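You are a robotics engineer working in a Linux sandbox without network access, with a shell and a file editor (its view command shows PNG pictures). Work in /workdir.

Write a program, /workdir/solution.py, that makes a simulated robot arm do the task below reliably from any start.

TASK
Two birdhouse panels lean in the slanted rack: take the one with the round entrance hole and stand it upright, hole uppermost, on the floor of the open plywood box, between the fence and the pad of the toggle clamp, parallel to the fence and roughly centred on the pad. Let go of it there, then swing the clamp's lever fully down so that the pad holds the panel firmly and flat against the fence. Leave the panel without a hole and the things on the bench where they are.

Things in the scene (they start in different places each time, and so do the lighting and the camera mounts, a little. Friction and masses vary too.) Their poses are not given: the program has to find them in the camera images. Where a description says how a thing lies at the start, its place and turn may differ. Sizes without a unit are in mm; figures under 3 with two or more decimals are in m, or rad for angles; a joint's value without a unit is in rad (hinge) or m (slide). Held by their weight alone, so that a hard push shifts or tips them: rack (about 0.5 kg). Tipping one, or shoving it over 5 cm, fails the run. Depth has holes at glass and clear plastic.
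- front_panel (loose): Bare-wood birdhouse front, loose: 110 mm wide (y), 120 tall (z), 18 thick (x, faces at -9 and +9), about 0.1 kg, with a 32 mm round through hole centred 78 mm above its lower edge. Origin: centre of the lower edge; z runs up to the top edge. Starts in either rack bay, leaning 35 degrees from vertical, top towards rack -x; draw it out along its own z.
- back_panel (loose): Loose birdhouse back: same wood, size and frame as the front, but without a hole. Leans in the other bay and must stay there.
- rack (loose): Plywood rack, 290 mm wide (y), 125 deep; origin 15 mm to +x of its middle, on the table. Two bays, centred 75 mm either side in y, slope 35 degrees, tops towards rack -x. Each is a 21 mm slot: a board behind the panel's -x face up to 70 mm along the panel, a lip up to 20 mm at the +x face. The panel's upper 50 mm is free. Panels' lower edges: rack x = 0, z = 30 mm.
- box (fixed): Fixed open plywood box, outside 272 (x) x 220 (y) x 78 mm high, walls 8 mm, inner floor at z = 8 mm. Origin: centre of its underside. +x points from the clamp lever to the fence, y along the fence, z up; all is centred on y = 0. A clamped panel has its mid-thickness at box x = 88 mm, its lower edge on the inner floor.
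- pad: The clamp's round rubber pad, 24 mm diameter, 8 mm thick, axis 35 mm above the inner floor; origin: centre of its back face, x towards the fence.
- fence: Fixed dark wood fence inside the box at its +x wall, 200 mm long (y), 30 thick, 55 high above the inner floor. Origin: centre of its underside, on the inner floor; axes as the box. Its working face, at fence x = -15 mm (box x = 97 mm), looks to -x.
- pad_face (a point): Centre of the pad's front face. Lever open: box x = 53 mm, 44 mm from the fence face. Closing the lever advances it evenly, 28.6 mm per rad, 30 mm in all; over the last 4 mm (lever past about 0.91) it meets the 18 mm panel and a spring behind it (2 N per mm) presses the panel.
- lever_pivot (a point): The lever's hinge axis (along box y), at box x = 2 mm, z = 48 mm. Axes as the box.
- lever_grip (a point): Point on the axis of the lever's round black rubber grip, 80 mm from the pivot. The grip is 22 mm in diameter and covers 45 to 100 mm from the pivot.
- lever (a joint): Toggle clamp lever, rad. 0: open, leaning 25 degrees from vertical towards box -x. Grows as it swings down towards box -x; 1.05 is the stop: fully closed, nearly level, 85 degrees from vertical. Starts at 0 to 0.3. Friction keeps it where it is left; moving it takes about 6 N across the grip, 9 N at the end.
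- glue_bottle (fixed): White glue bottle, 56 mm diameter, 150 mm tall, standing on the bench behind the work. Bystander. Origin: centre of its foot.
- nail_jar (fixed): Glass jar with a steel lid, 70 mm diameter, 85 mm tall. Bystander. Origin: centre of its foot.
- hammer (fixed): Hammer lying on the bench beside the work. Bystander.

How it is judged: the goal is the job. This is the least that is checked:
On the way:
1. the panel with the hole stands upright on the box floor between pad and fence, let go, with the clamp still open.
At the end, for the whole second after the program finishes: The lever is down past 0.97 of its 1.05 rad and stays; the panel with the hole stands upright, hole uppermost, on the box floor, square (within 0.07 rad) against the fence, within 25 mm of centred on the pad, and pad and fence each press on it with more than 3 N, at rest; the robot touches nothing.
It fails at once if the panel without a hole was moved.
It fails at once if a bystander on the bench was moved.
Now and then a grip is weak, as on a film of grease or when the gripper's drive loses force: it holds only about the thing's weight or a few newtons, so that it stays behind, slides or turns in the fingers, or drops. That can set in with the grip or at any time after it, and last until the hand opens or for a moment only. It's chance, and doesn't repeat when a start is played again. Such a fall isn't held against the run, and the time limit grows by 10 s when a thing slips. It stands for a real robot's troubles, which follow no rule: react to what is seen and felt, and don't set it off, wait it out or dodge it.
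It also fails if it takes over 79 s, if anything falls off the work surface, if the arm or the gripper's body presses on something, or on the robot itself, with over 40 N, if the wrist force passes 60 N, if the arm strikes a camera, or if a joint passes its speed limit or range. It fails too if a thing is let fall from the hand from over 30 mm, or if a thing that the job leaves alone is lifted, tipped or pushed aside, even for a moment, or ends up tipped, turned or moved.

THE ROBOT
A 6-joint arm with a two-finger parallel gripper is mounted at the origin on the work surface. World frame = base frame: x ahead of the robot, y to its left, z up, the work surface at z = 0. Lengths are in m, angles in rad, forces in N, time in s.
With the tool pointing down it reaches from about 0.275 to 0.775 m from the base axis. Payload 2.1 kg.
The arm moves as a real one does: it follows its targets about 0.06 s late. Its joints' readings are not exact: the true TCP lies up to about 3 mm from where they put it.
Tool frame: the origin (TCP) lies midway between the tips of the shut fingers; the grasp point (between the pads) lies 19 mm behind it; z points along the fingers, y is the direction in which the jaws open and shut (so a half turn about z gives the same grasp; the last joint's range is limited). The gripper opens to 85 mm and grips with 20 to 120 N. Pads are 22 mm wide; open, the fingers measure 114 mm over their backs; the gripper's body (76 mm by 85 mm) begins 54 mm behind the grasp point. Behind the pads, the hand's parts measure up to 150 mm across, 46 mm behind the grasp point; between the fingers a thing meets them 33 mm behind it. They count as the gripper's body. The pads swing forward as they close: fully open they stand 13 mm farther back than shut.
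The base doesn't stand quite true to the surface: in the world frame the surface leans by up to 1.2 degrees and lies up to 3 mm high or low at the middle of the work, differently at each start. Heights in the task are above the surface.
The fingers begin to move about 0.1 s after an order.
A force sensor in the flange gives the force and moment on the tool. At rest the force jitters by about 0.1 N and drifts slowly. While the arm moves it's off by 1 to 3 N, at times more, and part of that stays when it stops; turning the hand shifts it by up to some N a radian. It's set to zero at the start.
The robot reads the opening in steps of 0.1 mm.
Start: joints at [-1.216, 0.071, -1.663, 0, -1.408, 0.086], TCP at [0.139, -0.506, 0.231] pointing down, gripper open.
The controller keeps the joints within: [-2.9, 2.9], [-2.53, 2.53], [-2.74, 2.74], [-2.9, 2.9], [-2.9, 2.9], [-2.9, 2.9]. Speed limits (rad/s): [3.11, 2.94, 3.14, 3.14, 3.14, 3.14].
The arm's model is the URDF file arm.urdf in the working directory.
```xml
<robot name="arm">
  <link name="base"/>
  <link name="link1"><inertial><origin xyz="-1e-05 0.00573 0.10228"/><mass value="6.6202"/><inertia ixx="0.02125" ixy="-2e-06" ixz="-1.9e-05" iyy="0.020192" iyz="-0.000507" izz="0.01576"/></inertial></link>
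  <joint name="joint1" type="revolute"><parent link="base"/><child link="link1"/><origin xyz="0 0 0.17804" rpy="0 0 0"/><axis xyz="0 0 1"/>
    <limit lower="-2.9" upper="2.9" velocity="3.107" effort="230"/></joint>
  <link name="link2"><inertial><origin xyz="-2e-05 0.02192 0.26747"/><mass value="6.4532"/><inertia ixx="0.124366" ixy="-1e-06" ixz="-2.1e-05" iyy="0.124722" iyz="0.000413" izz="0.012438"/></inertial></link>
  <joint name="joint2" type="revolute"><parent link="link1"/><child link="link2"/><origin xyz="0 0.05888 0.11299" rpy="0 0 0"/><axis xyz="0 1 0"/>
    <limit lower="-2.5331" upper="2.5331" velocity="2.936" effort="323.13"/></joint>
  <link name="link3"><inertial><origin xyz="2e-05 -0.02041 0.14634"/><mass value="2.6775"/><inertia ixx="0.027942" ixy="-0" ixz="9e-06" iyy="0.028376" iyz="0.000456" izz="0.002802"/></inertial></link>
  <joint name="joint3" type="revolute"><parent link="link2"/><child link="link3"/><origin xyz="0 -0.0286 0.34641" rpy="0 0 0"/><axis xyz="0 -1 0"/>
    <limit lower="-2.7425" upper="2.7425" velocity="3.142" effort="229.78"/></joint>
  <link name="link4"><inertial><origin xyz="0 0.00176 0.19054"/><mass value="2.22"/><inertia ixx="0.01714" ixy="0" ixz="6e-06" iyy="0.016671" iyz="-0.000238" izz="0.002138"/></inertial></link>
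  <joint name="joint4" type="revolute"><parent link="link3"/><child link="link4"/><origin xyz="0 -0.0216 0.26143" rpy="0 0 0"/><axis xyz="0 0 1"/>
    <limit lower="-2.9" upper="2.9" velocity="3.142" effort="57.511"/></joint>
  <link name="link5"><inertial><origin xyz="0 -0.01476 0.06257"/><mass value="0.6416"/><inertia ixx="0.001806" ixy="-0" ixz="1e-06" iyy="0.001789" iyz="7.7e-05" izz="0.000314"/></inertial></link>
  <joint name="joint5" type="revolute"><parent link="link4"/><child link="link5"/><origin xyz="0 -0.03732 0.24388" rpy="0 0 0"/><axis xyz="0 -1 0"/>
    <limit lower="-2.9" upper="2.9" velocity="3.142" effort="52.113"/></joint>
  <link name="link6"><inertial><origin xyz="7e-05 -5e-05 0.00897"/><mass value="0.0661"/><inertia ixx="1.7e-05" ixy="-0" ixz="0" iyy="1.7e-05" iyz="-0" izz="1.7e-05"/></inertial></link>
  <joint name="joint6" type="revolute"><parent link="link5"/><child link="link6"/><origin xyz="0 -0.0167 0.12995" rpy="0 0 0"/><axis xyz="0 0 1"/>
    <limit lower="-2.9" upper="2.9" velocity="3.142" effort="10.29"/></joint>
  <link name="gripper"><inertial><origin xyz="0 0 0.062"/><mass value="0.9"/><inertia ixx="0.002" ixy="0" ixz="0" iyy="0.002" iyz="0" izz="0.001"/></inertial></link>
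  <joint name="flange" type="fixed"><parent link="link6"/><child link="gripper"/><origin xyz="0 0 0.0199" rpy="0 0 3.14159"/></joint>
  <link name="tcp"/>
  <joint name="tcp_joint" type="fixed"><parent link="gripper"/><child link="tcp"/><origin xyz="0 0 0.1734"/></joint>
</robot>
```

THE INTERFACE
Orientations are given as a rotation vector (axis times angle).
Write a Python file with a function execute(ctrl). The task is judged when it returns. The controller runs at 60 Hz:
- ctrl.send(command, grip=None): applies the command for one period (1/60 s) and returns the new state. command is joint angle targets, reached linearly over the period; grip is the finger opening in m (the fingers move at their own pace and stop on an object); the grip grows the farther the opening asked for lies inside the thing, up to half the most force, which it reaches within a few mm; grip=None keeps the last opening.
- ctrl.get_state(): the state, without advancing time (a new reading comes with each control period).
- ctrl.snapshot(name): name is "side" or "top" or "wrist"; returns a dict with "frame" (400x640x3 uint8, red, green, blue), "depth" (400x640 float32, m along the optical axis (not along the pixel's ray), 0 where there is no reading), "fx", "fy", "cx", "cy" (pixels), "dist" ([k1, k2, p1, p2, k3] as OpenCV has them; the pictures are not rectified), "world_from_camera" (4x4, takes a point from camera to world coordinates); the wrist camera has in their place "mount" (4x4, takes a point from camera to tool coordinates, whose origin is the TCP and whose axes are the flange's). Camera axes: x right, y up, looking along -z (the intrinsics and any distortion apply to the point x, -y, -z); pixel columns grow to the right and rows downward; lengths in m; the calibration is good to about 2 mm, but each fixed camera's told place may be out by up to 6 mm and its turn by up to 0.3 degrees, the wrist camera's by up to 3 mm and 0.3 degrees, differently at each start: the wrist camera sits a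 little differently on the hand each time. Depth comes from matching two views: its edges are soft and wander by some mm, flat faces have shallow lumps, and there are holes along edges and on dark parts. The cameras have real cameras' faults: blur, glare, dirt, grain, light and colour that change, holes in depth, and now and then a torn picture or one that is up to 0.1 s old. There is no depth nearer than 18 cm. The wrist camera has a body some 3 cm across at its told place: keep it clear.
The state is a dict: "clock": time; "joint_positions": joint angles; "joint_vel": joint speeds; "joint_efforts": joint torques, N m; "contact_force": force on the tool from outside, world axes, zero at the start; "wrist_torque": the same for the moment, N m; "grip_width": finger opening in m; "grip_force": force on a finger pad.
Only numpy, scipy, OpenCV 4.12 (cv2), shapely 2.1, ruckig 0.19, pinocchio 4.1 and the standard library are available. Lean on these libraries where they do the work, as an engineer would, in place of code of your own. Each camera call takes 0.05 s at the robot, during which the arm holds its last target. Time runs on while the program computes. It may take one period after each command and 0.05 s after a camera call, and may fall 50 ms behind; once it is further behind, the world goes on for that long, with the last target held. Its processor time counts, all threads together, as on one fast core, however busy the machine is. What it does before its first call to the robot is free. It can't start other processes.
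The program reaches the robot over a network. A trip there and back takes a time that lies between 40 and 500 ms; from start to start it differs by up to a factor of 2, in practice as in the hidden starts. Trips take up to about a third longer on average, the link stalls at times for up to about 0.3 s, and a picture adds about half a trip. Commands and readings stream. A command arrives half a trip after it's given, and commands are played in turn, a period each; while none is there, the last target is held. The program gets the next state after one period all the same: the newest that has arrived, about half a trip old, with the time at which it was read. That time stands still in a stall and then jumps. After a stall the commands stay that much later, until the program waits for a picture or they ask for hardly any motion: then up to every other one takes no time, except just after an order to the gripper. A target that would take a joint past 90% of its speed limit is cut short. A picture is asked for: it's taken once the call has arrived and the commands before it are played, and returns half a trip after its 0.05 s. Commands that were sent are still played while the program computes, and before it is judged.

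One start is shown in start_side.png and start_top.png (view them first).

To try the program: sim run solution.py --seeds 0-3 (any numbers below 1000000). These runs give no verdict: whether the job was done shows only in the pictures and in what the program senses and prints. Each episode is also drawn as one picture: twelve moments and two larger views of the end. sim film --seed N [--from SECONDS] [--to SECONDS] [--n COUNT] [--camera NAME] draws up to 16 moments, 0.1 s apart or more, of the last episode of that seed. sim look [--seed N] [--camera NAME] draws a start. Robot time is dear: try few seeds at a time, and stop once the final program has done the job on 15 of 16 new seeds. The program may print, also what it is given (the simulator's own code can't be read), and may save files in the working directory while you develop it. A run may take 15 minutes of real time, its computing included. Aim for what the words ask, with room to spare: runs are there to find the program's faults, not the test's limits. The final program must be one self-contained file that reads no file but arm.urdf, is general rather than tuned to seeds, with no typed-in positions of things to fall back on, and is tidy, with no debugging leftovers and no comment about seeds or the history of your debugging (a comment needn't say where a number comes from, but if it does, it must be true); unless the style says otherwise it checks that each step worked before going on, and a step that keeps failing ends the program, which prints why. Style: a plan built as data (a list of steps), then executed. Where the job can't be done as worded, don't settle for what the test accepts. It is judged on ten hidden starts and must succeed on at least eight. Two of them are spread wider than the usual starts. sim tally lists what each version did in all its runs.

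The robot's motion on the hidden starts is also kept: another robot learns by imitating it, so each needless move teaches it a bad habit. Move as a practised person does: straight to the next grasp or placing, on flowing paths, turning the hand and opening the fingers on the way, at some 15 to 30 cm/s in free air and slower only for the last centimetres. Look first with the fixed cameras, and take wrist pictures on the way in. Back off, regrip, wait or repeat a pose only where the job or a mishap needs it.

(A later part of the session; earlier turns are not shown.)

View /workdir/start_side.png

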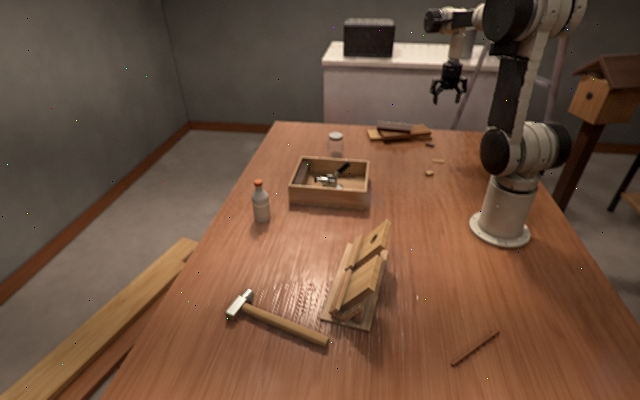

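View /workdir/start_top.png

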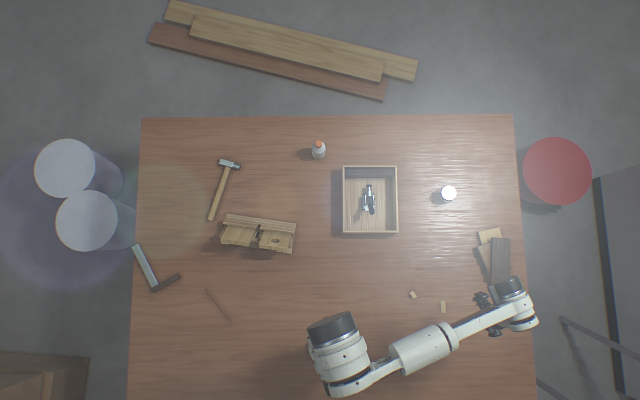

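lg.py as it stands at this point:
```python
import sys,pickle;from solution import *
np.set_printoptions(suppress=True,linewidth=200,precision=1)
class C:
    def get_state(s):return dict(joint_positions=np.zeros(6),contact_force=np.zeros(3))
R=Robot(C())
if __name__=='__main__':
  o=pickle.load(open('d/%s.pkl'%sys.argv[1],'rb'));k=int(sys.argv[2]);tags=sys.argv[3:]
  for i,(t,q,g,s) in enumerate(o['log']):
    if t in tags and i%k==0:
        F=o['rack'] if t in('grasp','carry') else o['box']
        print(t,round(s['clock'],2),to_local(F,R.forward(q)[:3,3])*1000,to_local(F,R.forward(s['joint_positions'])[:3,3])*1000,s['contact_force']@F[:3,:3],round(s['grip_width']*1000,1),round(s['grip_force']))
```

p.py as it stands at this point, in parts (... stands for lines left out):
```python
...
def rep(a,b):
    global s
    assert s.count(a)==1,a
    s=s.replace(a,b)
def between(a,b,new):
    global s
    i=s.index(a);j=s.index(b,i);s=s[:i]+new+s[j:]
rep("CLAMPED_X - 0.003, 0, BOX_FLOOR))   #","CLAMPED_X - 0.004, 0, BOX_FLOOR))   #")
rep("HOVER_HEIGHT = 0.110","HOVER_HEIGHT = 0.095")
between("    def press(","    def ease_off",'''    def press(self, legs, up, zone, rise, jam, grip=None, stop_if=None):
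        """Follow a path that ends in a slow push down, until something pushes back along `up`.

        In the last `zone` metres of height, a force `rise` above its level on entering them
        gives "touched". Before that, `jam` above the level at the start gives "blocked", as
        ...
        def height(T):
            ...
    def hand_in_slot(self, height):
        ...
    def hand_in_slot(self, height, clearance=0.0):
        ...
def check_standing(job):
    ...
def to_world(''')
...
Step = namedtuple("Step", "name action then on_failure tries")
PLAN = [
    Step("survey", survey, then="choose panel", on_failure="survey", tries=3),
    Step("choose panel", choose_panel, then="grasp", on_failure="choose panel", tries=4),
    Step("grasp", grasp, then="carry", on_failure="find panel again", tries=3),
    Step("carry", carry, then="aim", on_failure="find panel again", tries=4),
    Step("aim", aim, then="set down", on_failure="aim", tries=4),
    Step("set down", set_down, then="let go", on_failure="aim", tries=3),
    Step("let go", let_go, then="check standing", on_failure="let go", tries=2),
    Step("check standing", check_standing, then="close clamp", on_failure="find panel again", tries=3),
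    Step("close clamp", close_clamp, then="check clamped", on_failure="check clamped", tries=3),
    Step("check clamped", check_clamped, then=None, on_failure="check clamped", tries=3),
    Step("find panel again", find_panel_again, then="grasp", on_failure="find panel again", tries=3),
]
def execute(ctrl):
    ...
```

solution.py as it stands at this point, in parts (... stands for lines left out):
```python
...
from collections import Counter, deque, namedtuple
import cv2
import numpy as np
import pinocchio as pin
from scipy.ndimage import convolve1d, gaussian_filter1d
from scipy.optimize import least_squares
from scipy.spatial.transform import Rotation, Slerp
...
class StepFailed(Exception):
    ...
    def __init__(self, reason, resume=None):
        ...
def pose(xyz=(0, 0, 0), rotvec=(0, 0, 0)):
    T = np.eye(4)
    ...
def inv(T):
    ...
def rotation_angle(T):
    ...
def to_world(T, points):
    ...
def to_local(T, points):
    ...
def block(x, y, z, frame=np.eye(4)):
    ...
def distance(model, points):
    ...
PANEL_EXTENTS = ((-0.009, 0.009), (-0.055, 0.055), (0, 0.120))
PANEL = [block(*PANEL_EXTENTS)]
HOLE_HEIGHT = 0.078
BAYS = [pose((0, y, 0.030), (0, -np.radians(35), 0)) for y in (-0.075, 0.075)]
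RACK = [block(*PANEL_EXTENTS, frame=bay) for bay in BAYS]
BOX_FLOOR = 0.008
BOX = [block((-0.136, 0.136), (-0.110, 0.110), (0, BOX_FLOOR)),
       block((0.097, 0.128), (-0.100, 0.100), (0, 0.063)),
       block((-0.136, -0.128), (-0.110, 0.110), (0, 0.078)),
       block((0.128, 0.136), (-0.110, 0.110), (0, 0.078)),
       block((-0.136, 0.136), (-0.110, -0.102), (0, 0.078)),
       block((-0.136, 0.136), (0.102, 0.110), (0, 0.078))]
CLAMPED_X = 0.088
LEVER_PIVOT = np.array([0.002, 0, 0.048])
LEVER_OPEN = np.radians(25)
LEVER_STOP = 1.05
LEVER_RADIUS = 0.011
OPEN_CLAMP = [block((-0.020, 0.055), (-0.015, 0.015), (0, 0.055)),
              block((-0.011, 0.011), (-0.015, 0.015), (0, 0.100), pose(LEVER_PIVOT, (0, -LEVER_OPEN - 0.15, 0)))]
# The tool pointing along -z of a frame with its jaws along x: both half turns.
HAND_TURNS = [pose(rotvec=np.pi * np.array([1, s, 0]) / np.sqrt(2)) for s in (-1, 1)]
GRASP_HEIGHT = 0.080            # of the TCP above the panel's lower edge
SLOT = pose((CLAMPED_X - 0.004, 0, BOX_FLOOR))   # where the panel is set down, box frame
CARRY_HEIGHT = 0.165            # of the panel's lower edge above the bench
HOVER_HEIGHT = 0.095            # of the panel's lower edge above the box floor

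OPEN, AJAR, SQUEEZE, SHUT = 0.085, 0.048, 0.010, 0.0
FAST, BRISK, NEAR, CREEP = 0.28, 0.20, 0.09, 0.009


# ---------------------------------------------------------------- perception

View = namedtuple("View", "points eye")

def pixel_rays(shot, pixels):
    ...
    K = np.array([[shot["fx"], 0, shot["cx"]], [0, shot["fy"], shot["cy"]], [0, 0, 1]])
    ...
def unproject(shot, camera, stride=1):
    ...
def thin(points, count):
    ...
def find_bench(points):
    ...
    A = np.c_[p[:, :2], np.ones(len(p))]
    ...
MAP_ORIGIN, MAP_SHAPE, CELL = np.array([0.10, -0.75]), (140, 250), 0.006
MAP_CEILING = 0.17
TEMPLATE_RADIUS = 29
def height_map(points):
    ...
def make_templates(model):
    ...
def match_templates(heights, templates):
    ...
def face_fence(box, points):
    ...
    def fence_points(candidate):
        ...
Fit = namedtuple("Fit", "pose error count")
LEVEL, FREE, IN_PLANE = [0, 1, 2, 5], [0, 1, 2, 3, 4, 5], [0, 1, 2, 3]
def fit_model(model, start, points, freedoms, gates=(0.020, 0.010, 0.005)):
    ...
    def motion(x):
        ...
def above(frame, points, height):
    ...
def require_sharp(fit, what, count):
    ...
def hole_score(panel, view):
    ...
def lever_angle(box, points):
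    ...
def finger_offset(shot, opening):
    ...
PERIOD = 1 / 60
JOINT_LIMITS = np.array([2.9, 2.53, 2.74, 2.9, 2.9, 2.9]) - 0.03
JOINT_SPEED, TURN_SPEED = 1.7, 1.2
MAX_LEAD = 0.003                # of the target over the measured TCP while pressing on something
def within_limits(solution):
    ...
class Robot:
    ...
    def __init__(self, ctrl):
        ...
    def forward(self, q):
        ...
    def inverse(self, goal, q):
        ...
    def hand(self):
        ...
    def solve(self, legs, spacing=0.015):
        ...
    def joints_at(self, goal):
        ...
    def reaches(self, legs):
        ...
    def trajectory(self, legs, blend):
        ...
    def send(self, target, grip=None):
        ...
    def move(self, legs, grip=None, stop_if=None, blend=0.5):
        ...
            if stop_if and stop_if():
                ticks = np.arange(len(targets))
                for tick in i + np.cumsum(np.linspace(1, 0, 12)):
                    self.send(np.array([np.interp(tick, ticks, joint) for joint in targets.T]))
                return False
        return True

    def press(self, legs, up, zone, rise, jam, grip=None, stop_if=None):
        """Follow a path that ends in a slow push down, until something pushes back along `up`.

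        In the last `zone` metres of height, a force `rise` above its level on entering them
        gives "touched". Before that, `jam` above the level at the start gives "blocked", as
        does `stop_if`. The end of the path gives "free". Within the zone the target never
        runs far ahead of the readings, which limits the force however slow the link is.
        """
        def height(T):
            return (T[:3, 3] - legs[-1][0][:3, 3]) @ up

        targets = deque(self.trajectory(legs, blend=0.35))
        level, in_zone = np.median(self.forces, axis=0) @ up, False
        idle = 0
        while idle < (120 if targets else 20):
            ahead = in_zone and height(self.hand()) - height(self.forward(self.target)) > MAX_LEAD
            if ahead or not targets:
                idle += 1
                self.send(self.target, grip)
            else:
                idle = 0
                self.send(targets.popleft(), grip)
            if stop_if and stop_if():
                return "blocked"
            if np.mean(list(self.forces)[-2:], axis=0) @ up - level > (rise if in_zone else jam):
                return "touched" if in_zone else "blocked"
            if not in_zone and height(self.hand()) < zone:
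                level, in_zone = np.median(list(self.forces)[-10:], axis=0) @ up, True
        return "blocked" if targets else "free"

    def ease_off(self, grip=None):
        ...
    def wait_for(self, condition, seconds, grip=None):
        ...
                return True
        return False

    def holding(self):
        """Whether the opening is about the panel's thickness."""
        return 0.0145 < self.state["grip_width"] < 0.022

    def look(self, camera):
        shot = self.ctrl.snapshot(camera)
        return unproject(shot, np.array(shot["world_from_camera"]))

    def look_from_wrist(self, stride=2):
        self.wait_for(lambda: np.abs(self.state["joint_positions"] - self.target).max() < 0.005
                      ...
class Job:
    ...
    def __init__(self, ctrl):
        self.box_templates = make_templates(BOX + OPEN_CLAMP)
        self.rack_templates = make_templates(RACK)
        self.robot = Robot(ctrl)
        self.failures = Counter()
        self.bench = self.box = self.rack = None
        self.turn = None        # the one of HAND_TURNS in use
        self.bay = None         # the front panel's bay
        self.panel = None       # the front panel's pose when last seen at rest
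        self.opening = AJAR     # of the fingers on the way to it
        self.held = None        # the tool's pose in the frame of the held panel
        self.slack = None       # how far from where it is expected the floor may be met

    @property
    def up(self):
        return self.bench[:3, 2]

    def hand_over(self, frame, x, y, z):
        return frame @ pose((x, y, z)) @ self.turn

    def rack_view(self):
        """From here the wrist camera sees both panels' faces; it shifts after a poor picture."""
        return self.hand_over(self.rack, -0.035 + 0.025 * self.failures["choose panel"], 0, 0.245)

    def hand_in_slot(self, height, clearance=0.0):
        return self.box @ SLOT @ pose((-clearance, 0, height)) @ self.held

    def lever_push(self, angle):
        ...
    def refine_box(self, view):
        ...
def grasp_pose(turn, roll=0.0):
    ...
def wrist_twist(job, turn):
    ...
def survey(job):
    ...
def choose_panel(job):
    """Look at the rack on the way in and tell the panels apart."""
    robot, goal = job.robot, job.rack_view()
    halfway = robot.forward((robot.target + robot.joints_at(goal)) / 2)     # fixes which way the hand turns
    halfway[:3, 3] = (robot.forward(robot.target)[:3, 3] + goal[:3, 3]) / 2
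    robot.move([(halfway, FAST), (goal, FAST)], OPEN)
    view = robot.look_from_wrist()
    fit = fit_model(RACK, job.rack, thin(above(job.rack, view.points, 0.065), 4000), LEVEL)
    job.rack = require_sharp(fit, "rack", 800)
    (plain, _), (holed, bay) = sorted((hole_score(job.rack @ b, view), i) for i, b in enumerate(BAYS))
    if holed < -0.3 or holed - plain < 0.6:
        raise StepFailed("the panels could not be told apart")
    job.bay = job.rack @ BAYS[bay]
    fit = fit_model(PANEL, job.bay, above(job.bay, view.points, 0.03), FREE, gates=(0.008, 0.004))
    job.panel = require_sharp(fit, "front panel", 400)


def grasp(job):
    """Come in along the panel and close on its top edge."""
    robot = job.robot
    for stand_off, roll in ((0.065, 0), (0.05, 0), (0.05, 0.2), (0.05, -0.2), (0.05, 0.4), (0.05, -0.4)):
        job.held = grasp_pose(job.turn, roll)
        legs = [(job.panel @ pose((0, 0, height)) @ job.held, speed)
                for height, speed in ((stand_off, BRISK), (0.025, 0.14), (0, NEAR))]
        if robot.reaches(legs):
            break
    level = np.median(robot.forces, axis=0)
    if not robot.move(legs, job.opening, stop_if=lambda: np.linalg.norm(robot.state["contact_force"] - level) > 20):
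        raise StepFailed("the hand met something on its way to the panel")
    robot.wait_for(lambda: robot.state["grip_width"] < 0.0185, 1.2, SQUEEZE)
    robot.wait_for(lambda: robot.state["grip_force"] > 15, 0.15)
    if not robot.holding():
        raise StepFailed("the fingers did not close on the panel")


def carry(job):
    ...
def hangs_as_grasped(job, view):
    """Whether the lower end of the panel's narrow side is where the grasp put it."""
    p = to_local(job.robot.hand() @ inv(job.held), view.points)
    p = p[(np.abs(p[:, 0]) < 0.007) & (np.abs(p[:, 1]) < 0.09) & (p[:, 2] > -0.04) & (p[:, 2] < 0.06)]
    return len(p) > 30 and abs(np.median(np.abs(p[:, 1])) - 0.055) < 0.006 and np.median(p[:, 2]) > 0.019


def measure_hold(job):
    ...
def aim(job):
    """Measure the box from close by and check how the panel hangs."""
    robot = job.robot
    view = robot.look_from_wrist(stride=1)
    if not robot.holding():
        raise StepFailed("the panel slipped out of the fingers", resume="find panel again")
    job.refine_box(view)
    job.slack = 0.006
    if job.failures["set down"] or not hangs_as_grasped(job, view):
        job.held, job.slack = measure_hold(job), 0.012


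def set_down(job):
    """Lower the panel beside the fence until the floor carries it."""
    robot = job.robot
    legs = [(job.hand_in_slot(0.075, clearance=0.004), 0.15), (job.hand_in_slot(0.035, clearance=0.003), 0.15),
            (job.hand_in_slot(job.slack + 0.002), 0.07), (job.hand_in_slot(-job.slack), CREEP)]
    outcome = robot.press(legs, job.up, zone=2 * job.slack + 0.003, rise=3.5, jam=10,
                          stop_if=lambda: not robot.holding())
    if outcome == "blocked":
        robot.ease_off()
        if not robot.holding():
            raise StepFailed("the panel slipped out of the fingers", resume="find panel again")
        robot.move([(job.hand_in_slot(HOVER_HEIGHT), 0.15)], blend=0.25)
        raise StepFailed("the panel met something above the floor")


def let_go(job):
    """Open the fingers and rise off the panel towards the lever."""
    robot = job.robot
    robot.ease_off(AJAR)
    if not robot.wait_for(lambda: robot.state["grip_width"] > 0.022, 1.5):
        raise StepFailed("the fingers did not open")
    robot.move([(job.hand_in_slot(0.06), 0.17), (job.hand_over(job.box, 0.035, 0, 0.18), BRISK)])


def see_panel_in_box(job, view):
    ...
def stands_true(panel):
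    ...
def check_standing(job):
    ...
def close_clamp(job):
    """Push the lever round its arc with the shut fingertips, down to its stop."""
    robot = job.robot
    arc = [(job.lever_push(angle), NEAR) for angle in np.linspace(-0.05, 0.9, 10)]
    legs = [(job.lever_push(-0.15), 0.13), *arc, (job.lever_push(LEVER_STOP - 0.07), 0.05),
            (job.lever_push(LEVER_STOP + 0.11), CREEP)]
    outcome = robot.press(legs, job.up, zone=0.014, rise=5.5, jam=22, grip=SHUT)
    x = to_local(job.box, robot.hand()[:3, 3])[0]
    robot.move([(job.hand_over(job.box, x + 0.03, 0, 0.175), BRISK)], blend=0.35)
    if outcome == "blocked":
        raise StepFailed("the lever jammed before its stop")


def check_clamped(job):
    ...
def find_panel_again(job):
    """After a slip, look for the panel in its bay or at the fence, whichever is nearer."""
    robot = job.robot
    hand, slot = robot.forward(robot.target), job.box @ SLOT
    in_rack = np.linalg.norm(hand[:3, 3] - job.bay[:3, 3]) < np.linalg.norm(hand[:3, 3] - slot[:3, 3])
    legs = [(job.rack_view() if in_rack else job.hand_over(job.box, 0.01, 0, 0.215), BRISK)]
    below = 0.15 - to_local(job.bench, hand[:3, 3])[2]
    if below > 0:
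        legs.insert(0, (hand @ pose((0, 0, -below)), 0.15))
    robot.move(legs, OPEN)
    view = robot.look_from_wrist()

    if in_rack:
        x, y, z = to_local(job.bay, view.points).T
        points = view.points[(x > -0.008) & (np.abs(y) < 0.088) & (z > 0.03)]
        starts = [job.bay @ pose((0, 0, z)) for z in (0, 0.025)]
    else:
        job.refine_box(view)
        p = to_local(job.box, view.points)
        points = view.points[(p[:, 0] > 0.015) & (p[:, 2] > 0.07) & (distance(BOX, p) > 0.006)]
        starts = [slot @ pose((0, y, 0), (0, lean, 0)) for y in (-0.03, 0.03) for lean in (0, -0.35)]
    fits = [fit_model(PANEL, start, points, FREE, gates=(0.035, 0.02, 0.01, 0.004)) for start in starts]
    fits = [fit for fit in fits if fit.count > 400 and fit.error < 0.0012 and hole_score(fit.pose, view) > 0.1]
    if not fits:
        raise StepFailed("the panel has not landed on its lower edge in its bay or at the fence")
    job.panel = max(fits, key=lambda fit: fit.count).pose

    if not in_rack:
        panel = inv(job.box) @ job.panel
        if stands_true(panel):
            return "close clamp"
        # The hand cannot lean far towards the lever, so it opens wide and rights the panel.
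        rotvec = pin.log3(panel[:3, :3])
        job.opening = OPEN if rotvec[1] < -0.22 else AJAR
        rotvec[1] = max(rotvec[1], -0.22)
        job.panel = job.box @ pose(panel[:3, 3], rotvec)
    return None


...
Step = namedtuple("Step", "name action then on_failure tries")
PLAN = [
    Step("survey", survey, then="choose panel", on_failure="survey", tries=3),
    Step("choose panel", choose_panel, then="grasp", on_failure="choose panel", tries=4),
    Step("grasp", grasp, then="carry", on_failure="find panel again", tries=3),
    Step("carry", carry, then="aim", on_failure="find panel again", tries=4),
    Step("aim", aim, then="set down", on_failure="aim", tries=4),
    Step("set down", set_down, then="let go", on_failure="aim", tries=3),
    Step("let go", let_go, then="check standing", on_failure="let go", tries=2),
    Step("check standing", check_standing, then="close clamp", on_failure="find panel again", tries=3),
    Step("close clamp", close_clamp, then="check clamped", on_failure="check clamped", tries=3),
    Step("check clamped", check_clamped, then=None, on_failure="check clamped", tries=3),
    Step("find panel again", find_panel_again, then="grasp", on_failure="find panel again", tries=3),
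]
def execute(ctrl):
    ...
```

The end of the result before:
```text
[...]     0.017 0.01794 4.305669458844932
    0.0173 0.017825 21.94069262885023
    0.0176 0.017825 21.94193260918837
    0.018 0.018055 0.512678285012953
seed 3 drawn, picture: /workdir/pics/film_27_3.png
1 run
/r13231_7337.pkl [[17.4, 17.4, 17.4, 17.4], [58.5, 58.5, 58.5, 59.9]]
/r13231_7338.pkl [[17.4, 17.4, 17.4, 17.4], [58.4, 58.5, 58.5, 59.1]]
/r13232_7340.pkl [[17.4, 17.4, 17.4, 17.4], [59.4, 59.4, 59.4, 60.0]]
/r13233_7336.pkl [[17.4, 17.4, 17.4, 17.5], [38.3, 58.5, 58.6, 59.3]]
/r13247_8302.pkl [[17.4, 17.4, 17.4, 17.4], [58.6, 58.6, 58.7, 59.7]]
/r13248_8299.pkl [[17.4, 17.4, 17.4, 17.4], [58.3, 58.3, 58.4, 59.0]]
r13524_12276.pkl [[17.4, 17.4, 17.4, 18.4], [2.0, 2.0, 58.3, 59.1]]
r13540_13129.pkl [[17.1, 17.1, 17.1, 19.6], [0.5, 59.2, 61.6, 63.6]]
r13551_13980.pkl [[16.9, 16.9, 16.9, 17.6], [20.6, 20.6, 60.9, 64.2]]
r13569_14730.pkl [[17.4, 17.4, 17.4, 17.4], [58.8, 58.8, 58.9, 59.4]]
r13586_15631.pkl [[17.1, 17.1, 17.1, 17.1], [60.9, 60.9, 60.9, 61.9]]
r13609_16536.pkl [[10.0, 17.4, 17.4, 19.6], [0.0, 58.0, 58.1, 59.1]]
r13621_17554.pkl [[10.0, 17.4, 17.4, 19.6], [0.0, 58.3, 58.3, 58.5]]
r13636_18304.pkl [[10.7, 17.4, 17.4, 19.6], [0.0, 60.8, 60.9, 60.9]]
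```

```bash
cd /workdir; cat > p5.py <<'E'
exec(open('p.py').read().split('rep("CLAMPED_X - 0.003')[0])
rep("OPEN, AJAR, SQUEEZE, SHUT = 0.085, 0.048, 0.010, 0.0\nFAST, BRISK, NEAR, CREEP = 0.28, 0.20, 0.09, 0.009",
"OPEN, AJAR, GENTLE, SQUEEZE, SHUT = 0.085, 0.048, 0.0172, 0.010, 0.0    # finger openings\nFAST, BRISK, NEAR, CREEP = 0.28, 0.20, 0.09, 0.009                      # tool speeds, m/s")
rep("jam, grip=None, stop_if=None):","jam, grip_at, stop_if=None):")
rep('''which limits the force however slow the link is.
''','''which limits the force however slow the link is.
        `grip_at` gives the finger opening for each height above the path's end.
''')
rep('''            ahead = in_zone and height(self.hand()) - height(self.forward(self.target)) > MAX_LEAD
            if ahead or not targets:
                idle += 1
                self.send(self.target, grip)
            else:
                idle = 0
                self.send(targets.popleft(), grip)
''','''            asked = height(self.forward(self.target))
            if not targets or (in_zone and height(self.hand()) - asked > MAX_LEAD):
                idle += 1
                self.send(self.target, grip_at(asked))
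            else:
                idle = 0
                self.send(targets.popleft(), grip_at(asked))
''')
rep("grip=SHUT)","grip_at=lambda height: SHUT)")
rep("return 0.0145 < self","return 0.0158 < self")
rep("        self.slack = None       # how far from where it is expected the floor may be met\n","        self.shifted = False    # whether the panel seems to have moved in the fingers\n")
rep("    level = np.median(robot.forces, axis=0)\n","    job.shifted = False\n    level = np.median(robot.forces, axis=0)\n")
rep('''    return len(p) > 30 and abs(np.median(np.abs(p[:, 1])) - 0.055) < 0.006 and np.median(p[:, 2]) > 0.019''',
'''    return (len(p) > 30 and abs(np.median(np.abs(p[:, 1])) - 0.055) < 0.006
            and np.percentile(p[:, 2], 20) > 0.007)''')
between("    job.slack = 0.006","def let_go",'''    if job.shifted or not hangs_as_grasped(job, view):
        job.held, job.shifted = measure_hold(job), True


def set_down(job):
    """Lower the panel beside the fence until the floor carries it.

    The grip eases for the last stretch, so that meeting the floor early slides the
    panel in the fingers and does not load the wrist.
    """
    robot = job.robot
    slack = 0.012 if job.shifted else 0.006
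    legs = [(job.hand_in_slot(0.075, clearance=0.004), 0.15), (job.hand_in_slot(0.035, clearance=0.003), 0.15),
            (job.hand_in_slot(slack + 0.002), 0.07), (job.hand_in_slot(-slack), CREEP)]
    outcome = robot.press(legs, job.up, zone=2 * slack + 0.003, rise=3.5, jam=10,
                          grip_at=lambda height: GENTLE if height < slack + 0.022 else SQUEEZE,
                          stop_if=lambda: not robot.holding())
    if outcome == "blocked":
        robot.ease_off(SQUEEZE)
        if not robot.holding():
            raise StepFailed("the panel slipped out of the fingers", resume="find panel again")
        job.shifted = True
        robot.move([(job.hand_in_slot(HOVER_HEIGHT), 0.15)], blend=0.25)
        raise StepFailed("the panel met something above the floor")


''')
rep('''    legs = [(job.rack_view() if in_rack else job.hand_over(job.box, 0.01, 0, 0.215), BRISK)]
''','''    # Each new try looks from another place, in case the last one saw the panel edge-on.
    attempt = job.failures["find panel again"]
    box_view = job.hand_over(job.box, (-0.04, 0.07, 0.01)[attempt % 3], 0, 0.215)
    legs = [(job.rack_view(attempt) if in_rack else box_view, BRISK)]
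''')
rep('''    def rack_view(self):
        """From here the wrist camera sees both panels' faces; it shifts after a poor picture."""
        return self.hand_over(self.rack, -0.035 + 0.025 * self.failures["choose panel"], 0, 0.245)''','''    def rack_view(self, attempt):
        """From here the wrist camera sees both panels' faces; each new attempt shifts the view."""
        return self.hand_over(self.rack, -0.035 + 0.025 * attempt, 0, 0.245)''')
rep("job.robot, job.rack_view()",'job.robot, job.rack_view(job.failures["choose panel"])')
open('solution.py','w').write(s)
E
python3 p5.py
python3 - <<'E'
s=open('/workdir/inj.txt').read()
s=s.replace("g=.0183","g=.0195").replace("if S['n']==n+1: g=.0195","if n<S['n']<n+14: g=.0195").replace("'drop_rack':('carry',42)","'drop_rack':('carry',38)").replace("if n<S['n']<n+14: g=.0195","if n<S['n']<n+14: g=.022")
s=s.replace("    if MODE in('slide',","    if MODE=='blind': globals()['hangs_as_grasped']=lambda j,v:True\n    if MODE in('blind','slide',").replace("{'slide':","{'blind':pose((0,0,.014)),'slide':")
open('/workdir/inj.txt','w').write(s)
E
for mi in stay:8 drop_rack:9 slide:10 blind:16 drop_late:15; do m=${mi%:*}; (cat solution.py hook.txt inj.txt; echo "MODE='$m'") > dev_$m.py; echo "== $m"; sim run dev_$m.py --seeds ${mi#*:} | cut -c1-900;  done
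```

```text
== stay
seed 8: ran (25.85 s, 0.33 s of it while the program computed)
  peaks (forces smoothed over 0.04 s; joint_speed as a share of its limit): {'wrist_N': 30.83, 'joint_speed': 0.52}
  printed:
    Step 'carry' failed: the panel slipped out of the fingers.
    Clamped: lever 1.07 rad, panel +0 mm off the pad, tilt 0.003 rad
    survey@0.0 choose panel@0.0 grasp@4.2 carry@7.3 find panel again@8.5 grasp@9.9 carry@12.3 aim@15.2 set down@15.6 let go@18.0 check standing@19.6 close clamp@20.0 check clamped@24.1
    tm 0.01 (0.48 0.15 -24) | tm 0.27 (0.51 -0.17 12) | fing -1.6 | rack 0.5/5352 | hole 0.88 | hole -0.92 | front 0.4/2282 | hole 0.81 | hole -0.90 | box 0.5/5857 | hangs True | touched z=86.5 | box 0.5/8348 | stand 0.4/1208 | inbox [85.4  0.7  8.1] | touched z=64.3 | box 0.5/3814 | stand 0.4/2877 | inbox [87.8  0.1  8.5]
    grip min 0
    r13760_19857
seed 8 drawn, picture: /workdir/pics/film_28_8.png
1 run
== drop_rack
seed 9: ran (26.67 s, 0.35 s of it while the program computed)
  peaks (forces smoothed over 0.04 s; joint_speed as a share of its limit): {'wrist_N': 30.01, 'joint_speed': 0.54}
  printed:
    Step 'carry' failed: the panel slipped out of the fingers.
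    Clamped: lever 1.07 rad, panel +0 mm off the pad, tilt 0.007 rad
    survey@0.0 choose panel@0.0 grasp@4.0 carry@6.2 find panel again@7.6 grasp@9.4 carry@11.7 aim@15.3 set down@15.9 let go@18.3 check standing@19.9 close clamp@20.4 check clamped@24.7
    tm 0.05 (0.66 -0.29 -12) | tm 0.20 (0.48 0.36 6) | fing 0.8 | rack 0.5/6253 | hole -0.89 | hole 0.78 | front 0.4/3592 | hole 0.89 | hole -0.92 | box 0.6/5782 | hangs True | touched z=85.9 | box 0.6/8283 | stand 0.4/1196 | inbox [85.8  0.2  8. ] | touched z=62.8 | box 0.5/3714 | stand 0.4/2875 | inbox [87.7  0.2  8.2]
    grip min 0
    r13782_20623
seed 9 drawn, picture: /workdir/pics/film_29_9.png
1 run
== slide
seed 10: ran (21.14 s, 0.48 s of it while the program computed)
  peaks (forces smoothed over 0.04 s; joint_speed as a share of its limit): {'wrist_N': 26.83, 'joint_speed': 0.51}
  printed:
    true held [-0.  0. 98.]
    Clamped: lever 1.07 rad, panel +0 mm off the pad, tilt 0.010 rad
    survey@0.0 choose panel@0.0 grasp@4.3 carry@6.7 aim@10.0 set down@10.6 let go@13.5 check standing@15.1 close clamp@15.6 check clamped@19.2
    tm 0.02 (0.50 0.11 -12) | tm 0.26 (0.51 -0.25 -12) | fing -2.4 | rack 0.4/5333 | hole -0.88 | hole 0.87 | front 0.4/3266 | box 0.5/5792 | hangs False | held [ 0.  2. 95.] -0.02 | touched z=105.2 | box 0.5/8560 | stand 0.4/1112 | inbox [83.2  0.8  8.4] | touched z=66.4 | box 0.4/3834 | stand 0.4/2873 | inbox [87.9  0.4  8.6]
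    grip min 36
    r13800_21446
seed 10 drawn, picture: /workdir/pics/film_30_10.png
1 run
== blind
seed 16: stopped at 10.99 s: the force at the wrist passed 60 N (10.99 s, 0.26 s of it while the program computed)
  peaks (forces smoothed over 0.04 s; joint_speed as a share of its limit): {'wrist_N': 60.57, 'joint_speed': 0.53}
  printed:
    true held [ 0.  0. 94.]
    survey@0.0 choose panel@0.0 grasp@3.7 carry@5.9 aim@9.3 set down@9.7
    tm 0.02 (0.65 -0.10 42) | tm 0.25 (0.44 0.28 -6) | fing -0.8 | rack 0.4/4856 | hole 0.88 | hole -0.88 | front 0.4/3299 | box 0.7/5181 | blocked z=103.1
    grip min 42
    r13813_22210
seed 16 drawn, picture: /workdir/pics/film_31_16.png
1 run
== drop_late
seed 15: ran (26.34 s, 0.46 s of it while the program computed)
  peaks (forces smoothed over 0.04 s; joint_speed as a share of its limit): {'wrist_N': 34.73, 'joint_speed': 0.48}
  printed:
    Step 'aim' failed: the panel slipped out of the fingers.
    Clamped: lever 1.06 rad, panel +1 mm off the pad, tilt 0.008 rad
    survey@0.0 choose panel@0.0 grasp@4.2 carry@6.4 aim@9.9 find panel again@10.8 grasp@12.4 carry@14.8 aim@16.1 set down@16.4 let go@18.6 check standing@20.1 close clamp@20.4 check clamped@24.5
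    tm 0.02 (0.50 0.16 -24) | tm 0.23 (0.50 -0.24 -12) | fing -3.1 | rack 0.4/5754 | hole -0.89 | hole 0.91 | front 0.4/3502 | box 0.5/6626 | hole 0.36 | hole 0.36 | hole 0.36 | hole 0.36 | box 0.5/5995 | hangs True | touched z=87.5 | box 0.5/8199 | stand 0.4/1182 | inbox [85.   1.9  8.1] | touched z=62.6 | box 0.5/3684 | stand 0.3/2879 | inbox [87.3  1.1  8.3]
    grip min 0
    r13836_22961
seed 15 drawn, picture: /workdir/pics/film_32_15.png
1 run
```

```bash
cd /workdir; python3 lg.py r13813_22210 2 "set down" | tail -16;  python3 lg.py r13836_22961 4 "set down" | tail -22; python3 lg.py r13800_21446 5 "set down" | tail -22
```

```text
set down 10.43 [ 81.3   0.  121.6] [ 80.1   0.2 143.8] [-2.3  1.2 -1.5] 16.8 60
set down 10.46 [ 81.6   0.  118.7] [ 80.1   0.2 139.9] [-1.2  0.5 -0.8] 16.8 60
set down 10.5 [ 81.8   0.  116.1] [ 80.2   0.3 133.7] [-1.8 -0.4 -0.9] 16.8 60
set down 10.52 [ 82.1   0.  113.8] [ 80.2   0.3 131.3] [-1.6  0.1 -2.1] 16.8 60
set down 10.54 [ 82.3   0.  111.4] [ 80.3   0.2 127.9] [-1.3 -1.1 -1.5] 16.8 60
set down 10.59 [ 82.6   0.  109.1] [ 80.5   0.1 122. ] [-2.3  0.4 -0.8] 16.8 60
set down 10.63 [ 82.8   0.  106.8] [ 80.6  -0.1 118.4] [-1.7 -0.5 -0.9] 16.8 60
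set down 10.67 [ 83.1   0.  104.5] [ 81.   -0.  116.1] [-1.4 -0.4 -1.2] 16.8 60
set down 10.7 [ 83.3   0.  102.3] [ 81.5   0.1 114.1] [-0.8 -0.4 -1.1] 16.8 60
set down 10.7 [ 83.6   0.  100.2] [ 81.5   0.1 114.1] [-0.8 -0.4 -1.1] 16.8 60
set down 10.73 [83.7  0.  98.5] [ 82.    0.2 112.1] [-1.3  0.  -1.3] 16.8 60
set down 10.78 [83.9  0.  97.1] [ 82.5   0.3 109.6] [-1.4  0.  -0.5] 16.8 60
set down 10.81 [83.9  0.  96.1] [ 82.9   0.3 107.5] [-2.  -0.1  0.1] 16.8 60
set down 10.86 [84.   0.  95.4] [ 83.3   0.3 104.2] [-1.5  0.3 -0.2] 16.8 60
set down 10.9 [83.9  0.1 96.5] [ 84.1   0.5 102.8] [-11.3   1.3  68.5] 17.2 47
set down 10.93 [83.7  0.2 99.2] [ 84.7   0.6 102.8] [-10.7  -2.2  47. ] 17.4 42
set down 17.18 [ 83.2   1.  110.9] [ 81.1   1.1 128.2] [-2.6 -2.7 -1. ] 17.4 58
set down 17.24 [ 83.7   1.  106.3] [ 81.5   1.  121.9] [-2.5 -3.4 -0.7] 17.4 58
set down 17.31 [ 84.2   1.  101.8] [ 82.1   1.  116.3] [-3.  -4.  -1.2] 17.4 58
set down 17.38 [84.6  1.  98.1] [ 82.9   1.  111.5] [-2.6 -4.6 -0.1] 17.4 58
set down 17.44 [84.7  1.  96. ] [ 83.6   0.9 107.9] [-2.7 -4.  -0.5] 17.4 58
set down 17.52 [84.8  1.  95. ] [ 84.3   1.  103. ] [-2.  -4.3 -1.1] 17.4 56
set down 17.56 [84.8  1.  94.4] [ 84.5   1.  100.3] [-2.  -4.4 -0.9] 17.4 53
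set down 17.65 [84.8  1.  93.8] [84.5  1.  95.8] [-2.3 -3.3 -0.4] 17.4 53
set down 17.69 [84.8  1.  93.2] [84.5  1.  94.8] [-2.  -3.  -0.8] 17.4 53
set down 17.77 [84.8  1.  92.6] [84.7  1.  94.4] [-1.6 -3.4 -0. ] 17.4 53
set down 17.85 [84.8  1.  92. ] [85.   1.  94.3] [-2.2 -3.6 -0.1] 17.4 53
set down 17.92 [84.8  1.  91.4] [85.   1.  93.9] [-2.1 -4.   0.4] 17.4 53
set down 17.98 [84.8  1.  90.8] [85.   1.  93.4] [-2.4 -3.5  0.4] 17.4 53
set down 18.02 [84.8  1.  90.2] [85.   1.  92.9] [-2.1 -3.5  0.4] 17.4 53
set down 18.12 [84.8  1.  89.6] [84.9  1.  91.8] [-2.2 -3.7  0.7] 17.4 53
set down 18.18 [84.8  1.  89. ] [84.9  1.  91.1] [-2.2 -4.1 -0.1] 17.4 53
set down 18.25 [84.8  1.  88.4] [84.8  1.  90.5] [-1.9 -4.1  0.1] 17.4 53
set down 18.31 [84.8  1.  87.8] [84.8  1.  89.9] [-1.7 -3.7  0. ] 17.4 53
set down 18.38 [84.8  1.  87.2] [84.8  1.  89.2] [-1.7 -3.8 -0.3] 17.4 53
set down 18.43 [84.8  1.  86.6] [84.8  1.  88.9] [-1.5 -3.8 -0.3] 17.4 53
set down 18.5 [84.8  1.  86. ] [84.8  1.  88.2] [-1.8 -3.2  0.1] 17.4 53
set down 18.57 [84.8  1.  85.4] [84.9  1.  87.6] [-2.4 -1.6  6.6] 17.4 54
set down 11.8 [ 83.2   2.9 121.8] [ 80.4   2.8 139.1] [ 3.3 -0.8 -1.4] 16.9 61
set down 11.88 [ 83.7   2.9 117.7] [ 81.    2.8 131.2] [ 3.1 -0.8 -1.2] 16.9 61
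set down 11.97 [ 83.9   2.9 115.9] [ 82.4   2.8 126.1] [ 4.3 -0.9 -0.6] 16.9 61
set down 12.05 [ 83.9   2.9 115.1] [ 83.4   2.8 121.3] [ 3.8 -0.7 -1.4] 16.9 61
set down 12.1 [ 83.9   2.9 114.3] [ 83.7   2.8 118.6] [ 4.  -1.3 -1. ] 16.9 61
set down 12.21 [ 83.9   2.9 113.7] [ 83.7   2.9 115.3] [ 3.4 -1.8 -0.8] 17.4 36
set down 12.3 [ 83.9   2.9 113. ] [ 84.    2.9 115. ] [ 3.6 -1.7 -1.1] 17.4 36
set down 12.38 [ 83.9   2.9 112.2] [ 84.1   2.8 114.7] [ 3.4 -1.6 -0.3] 17.4 36
set down 12.46 [ 83.9   2.9 111.5] [ 84.1   2.9 114.2] [ 3.3 -1.7 -0. ] 17.4 36
set down 12.55 [ 83.9   2.9 110.7] [ 84.1   2.8 113.3] [ 3.2 -1.4 -0.7] 17.4 36
set down 12.62 [ 83.9   2.9 110. ] [ 84.    2.8 112.6] [ 3.5 -1.3 -0.7] 17.4 36
set down 12.68 [ 83.9   2.9 109.2] [ 84.    2.8 112. ] [ 3.6 -1.3 -0.6] 17.4 36
set down 12.8 [ 83.9   2.9 108.5] [ 84.    2.8 110.9] [ 3.8 -0.8 -0.4] 17.4 36
set down 12.88 [ 83.9   2.9 107.7] [ 83.9   2.8 110.1] [ 3.5 -1.4  0.1] 17.4 36
set down 12.96 [ 83.9   2.9 107. ] [ 83.9   2.8 109.4] [ 3.8 -0.9  0.1] 17.4 36
set down 12.96 [ 83.9   2.9 106.2] [ 83.9   2.8 109.4] [ 3.8 -0.9  0.1] 17.4 36
set down 13.14 [ 83.9   2.9 105.9] [ 83.9   2.9 107.7] [ 3.4 -0.5 -0.7] 17.4 36
set down 13.2 [ 83.9   2.9 105.2] [ 83.8   2.9 107.5] [ 3.2 -1.  -0.2] 17.4 36
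set down 13.3 [ 83.9   2.9 104.4] [ 84.    2.9 107.3] [ 3.4 -1.  -0.2] 17.4 36
set down 13.38 [ 83.9   2.9 103.7] [ 84.    2.9 106.5] [ 3.3 -0.8 -0.7] 17.4 36
set down 13.47 [ 83.9   2.9 102.9] [ 83.9   2.9 105.8] [ 4.  -1.2 -0.4] 17.4 36
set down 13.53 [ 83.9   2.9 102.3] [ 84.    2.8 105.3] [ 3.1 -1.6  4.1] 17.4 36
```

```bash
cd /workdir; cat > p6.py <<'E'
exec(open('p.py').read().split('rep("CLAMPED_X - 0.003')[0])
rep("OPEN, AJAR, GENTLE, SQUEEZE, SHUT = 0.085, 0.048, 0.0172, 0.010, 0.0    # finger openings\nFAST, BRISK, NEAR, CREEP = 0.28, 0.20, 0.09, 0.009                      #",
"OPEN, AJAR, SQUEEZE, SHUT = 0.085, 0.048, 0.010, 0.0    # finger openings\nFAST, BRISK, NEAR, CREEP = 0.28, 0.20, 0.09, 0.009      #")
rep("jam, grip_at, stop_if=None):","jam, grip=None, stop_if=None):")
rep("        `grip_at` gives the finger opening for each height above the path's end.\n","")
s=s.replace("grip_at(asked)","grip")
rep("grip_at=lambda height: SHUT)","grip=SHUT)")
rep('''    def look(self, camera)''','''    def pinching(self):
        """Whether the panel is out at the fingertips, where the jaws close a little further."""
        return self.state["grip_width"] < 0.0172

    def look(self, camera)''')
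rep("if job.shifted or not hangs","if job.shifted or robot.pinching() or not hangs")
between('''    """Lower the panel beside''',"    robot = job.robot",'''    """Lower the panel beside the fence until the floor carries it."""
''')
rep('''                          grip_at=lambda height: GENTLE if height < slack + 0.022 else SQUEEZE,
                          stop_if=lambda: not robot.holding())''','''                          stop_if=lambda: not robot.holding() or (robot.pinching() and not job.shifted))''')
rep("robot.ease_off(SQUEEZE)","robot.ease_off()")
rep("the panel met something above the floor","the panel slid or met something above the floor")
rep("return 0.0158 < self","return 0.0155 < self")
open('solution.py','w').write(s)
E
python3 p6.py;for mi in blind:16; do m=${mi%:*}; (cat solution.py hook.txt inj.txt; echo "MODE='$m'") > dev_$m.py; echo "== $m"; sim run dev_$m.py --seeds ${mi#*:} | cut -c1-900;  done; cat solution.py hook.txt > dev.py; sim run dev.py --seeds 20-27 | grep -v -e drawn -e survey@
```

```text
== blind
seed 16: ran (19.85 s, 0.38 s of it while the program computed)
  peaks (forces smoothed over 0.04 s; joint_speed as a share of its limit): {'wrist_N': 29.34, 'joint_speed': 0.53}
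  printed:
    true held [ 0.  0. 94.]
    Clamped: lever 1.06 rad, panel +8 mm off the pad, tilt 0.007 rad
    survey@0.0 choose panel@0.0 grasp@3.6 carry@5.8 aim@9.3 set down@9.7 let go@12.6 check standing@14.0 close clamp@14.4 check clamped@18.1
    tm 0.03 (0.65 -0.10 42) | tm 0.24 (0.44 0.29 -6) | fing -0.8 | rack 0.4/4852 | hole 0.85 | hole -0.88 | front 0.4/3293 | box 0.5/4805 | held [ 0.  6. 94.] 0.01 | touched z=103.4 | box 0.5/4340 | stand 0.3/1332 | inbox [84.5  7.5  8. ] | touched z=65.1 | box 0.4/3695 | stand 0.4/2838 | inbox [87.8  8.   8.3]
    grip min 60
    r13874_23751
seed 16 drawn, picture: /workdir/pics/film_33_16.png
1 run
seed 20: ran (19.19 s, 0.33 s of it while the program computed)
  peaks (forces smoothed over 0.04 s; joint_speed as a share of its limit): {'wrist_N': 32.45, 'joint_speed': 0.48}
  printed:
    Clamped: lever 1.06 rad, panel +1 mm off the pad, tilt 0.006 rad
    tm 0.02 (0.57 -0.16 24) | tm 0.23 (0.48 0.19 0) | fing -0.2 | rack 0.5/4551 | hole 0.46 | hole -0.88 | front 0.4/3159 | box 0.5/5598 | hangs True | touched z=88.1 | box 0.5/4242 | stand 0.3/1428 | inbox [84.1  0.8  8.6] | touched z=65.5 | box 0.5/3567 | stand 0.3/2945 | inbox [88.8  1.4  8.9]
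    grip min 59
    r13891_24572
seed 21: ran (20.62 s, 0.39 s of it while the program computed)
  peaks (forces smoothed over 0.04 s; joint_speed as a share of its limit): {'wrist_N': 33.45, 'joint_speed': 0.45}
  printed:
    Clamped: lever 1.07 rad, panel -1 mm off the pad, tilt 0.004 rad
    tm 0.02 (0.58 0.22 -30) | tm 0.26 (0.49 -0.16 -12) | fing -0.2 | rack 0.4/6007 | hole 0.86 | hole -0.92 | front 0.4/2339 | box 0.6/6005 | hangs True | free z=81.9 | box 0.5/8067 | stand 0.4/1153 | inbox [84.9  0.3  7.9] | touched z=63.8 | box 0.5/3682 | stand 0.3/2869 | inbox [87.2 -0.5  8.4]
    grip min 11
    r13893_24573
seed 22: ran (18.97 s, 0.39 s of it while the program computed)
  peaks (forces smoothed over 0.04 s; joint_speed as a share of its limit): {'wrist_N': 32.31, 'joint_speed': 0.49}
  printed:
    Clamped: lever 1.08 rad, panel +1 mm off the pad, tilt 0.009 rad
    tm 0.03 (0.60 -0.25 -6) | tm 0.19 (0.47 0.26 6) | fing -0.0 | rack 0.5/5119 | hole -0.92 | hole 0.87 | front 0.4/1990 | box 0.5/5538 | hangs True | touched z=86.7 | box 0.4/8179 | stand 0.4/1375 | inbox [85.5  1.5  7.8] | touched z=65.6 | box 0.4/3583 | stand 0.3/2864 | inbox [88.2  1.3  7.8]
    grip min 58
    r13891_24574
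seed 23: ran (21.98 s, 0.39 s of it while the program computed)
  peaks (forces smoothed over 0.04 s; joint_speed as a share of its limit): {'wrist_N': 37.59, 'joint_speed': 0.5}
  printed:
    Clamped: lever 1.07 rad, panel +1 mm off the pad, tilt 0.004 rad
    tm 0.01 (0.48 0.24 6) | tm 0.23 (0.55 -0.15 -12) | fing -0.0 | rack 0.4/5901 | hole -0.89 | hole 0.92 | front 0.4/3524 | box 0.6/6331 | hangs True | touched z=85.8 | box 0.5/8497 | stand 0.4/1183 | inbox [86.4  0.9  8.2] | touched z=62.0 | box 0.5/3781 | stand 0.4/2910 | inbox [87.6  1.1  8.6]
    grip min 61
    r13893_24576
seed 24: ran (7.8 s, 0.13 s of it while the program computed)
  peaks (forces smoothed over 0.04 s; joint_speed as a share of its limit): {'wrist_N': 1.13, 'joint_speed': 0.21}
  printed:
    Step 'choose panel' failed: the rack was not seen clearly.
    Step 'choose panel' failed: the rack was not seen clearly.
    Step 'choose panel' failed: the rack was not seen clearly.
    Step 'choose panel' failed: the rack was not seen clearly.
    Giving up: 'choose panel' has failed 4 times.
    tm 0.05 (0.64 -0.23 0) | tm 0.24 (0.48 0.15 0) | fing -2.7
    r13899_25783
seed 25: ran (20.29 s, 0.32 s of it while the program computed)
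  peaks (forces smoothed over 0.04 s; joint_speed as a share of its limit): {'wrist_N': 28.99, 'joint_speed': 0.47}
  printed:
    Clamped: lever 1.06 rad, panel +1 mm off the pad, tilt 0.002 rad
    tm 0.02 (0.57 0.26 -12) | tm 0.29 (0.43 -0.30 -6) | fing -2.2 | rack 0.4/5227 | hole 0.86 | hole -0.92 | front 0.4/2212 | box 0.4/5765 | hangs True | touched z=87.5 | box 0.5/8575 | stand 0.4/1232 | inbox [83.6  1.3  8. ] | touched z=65.8 | box 0.5/3866 | stand 0.3/2879 | inbox [88.1  1.1  8.1]
    grip min 59
    r13907_25786
seed 26: ran (21.38 s, 0.34 s of it while the program computed)
  peaks (forces smoothed over 0.04 s; joint_speed as a share of its limit): {'wrist_N': 23.84, 'joint_speed': 0.5}
  printed:
    Clamped: lever 1.05 rad, panel +1 mm off the pad, tilt 0.007 rad
    tm 0.01 (0.47 0.26 6) | tm 0.32 (0.45 -0.32 6) | fing -0.8 | rack 0.4/5531 | hole -0.88 | hole 0.92 | front 0.4/3326 | box 0.5/5991 | hangs True | touched z=86.6 | box 0.5/8709 | stand 0.4/1244 | inbox [85.   0.6  8. ] | touched z=64.9 | box 0.4/3824 | stand 0.4/2874 | inbox [88.2  1.   8.2]
    grip min 60
    r13910_25890
seed 27: ran (20.47 s, 0.33 s of it while the program computed)
  peaks (forces smoothed over 0.04 s; joint_speed as a share of its limit): {'wrist_N': 30.95, 'joint_speed': 0.46}
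  printed:
    Clamped: lever 1.08 rad, panel +0 mm off the pad, tilt 0.014 rad
    tm 0.03 (0.46 -0.13 -18) | tm 0.22 (0.48 0.22 -6) | fing 1.6 | rack 0.4/5814 | hole 0.88 | hole -0.92 | front 0.4/2347 | box 0.5/5485 | hangs True | touched z=87.1 | box 0.5/4198 | stand 0.4/1164 | inbox [83.6  0.5  8.1] | touched z=65.5 | box 0.5/3702 | stand 0.3/2906 | inbox [89.   0.5  8.4]
    grip min 58
    r13909_25893
8 run
```

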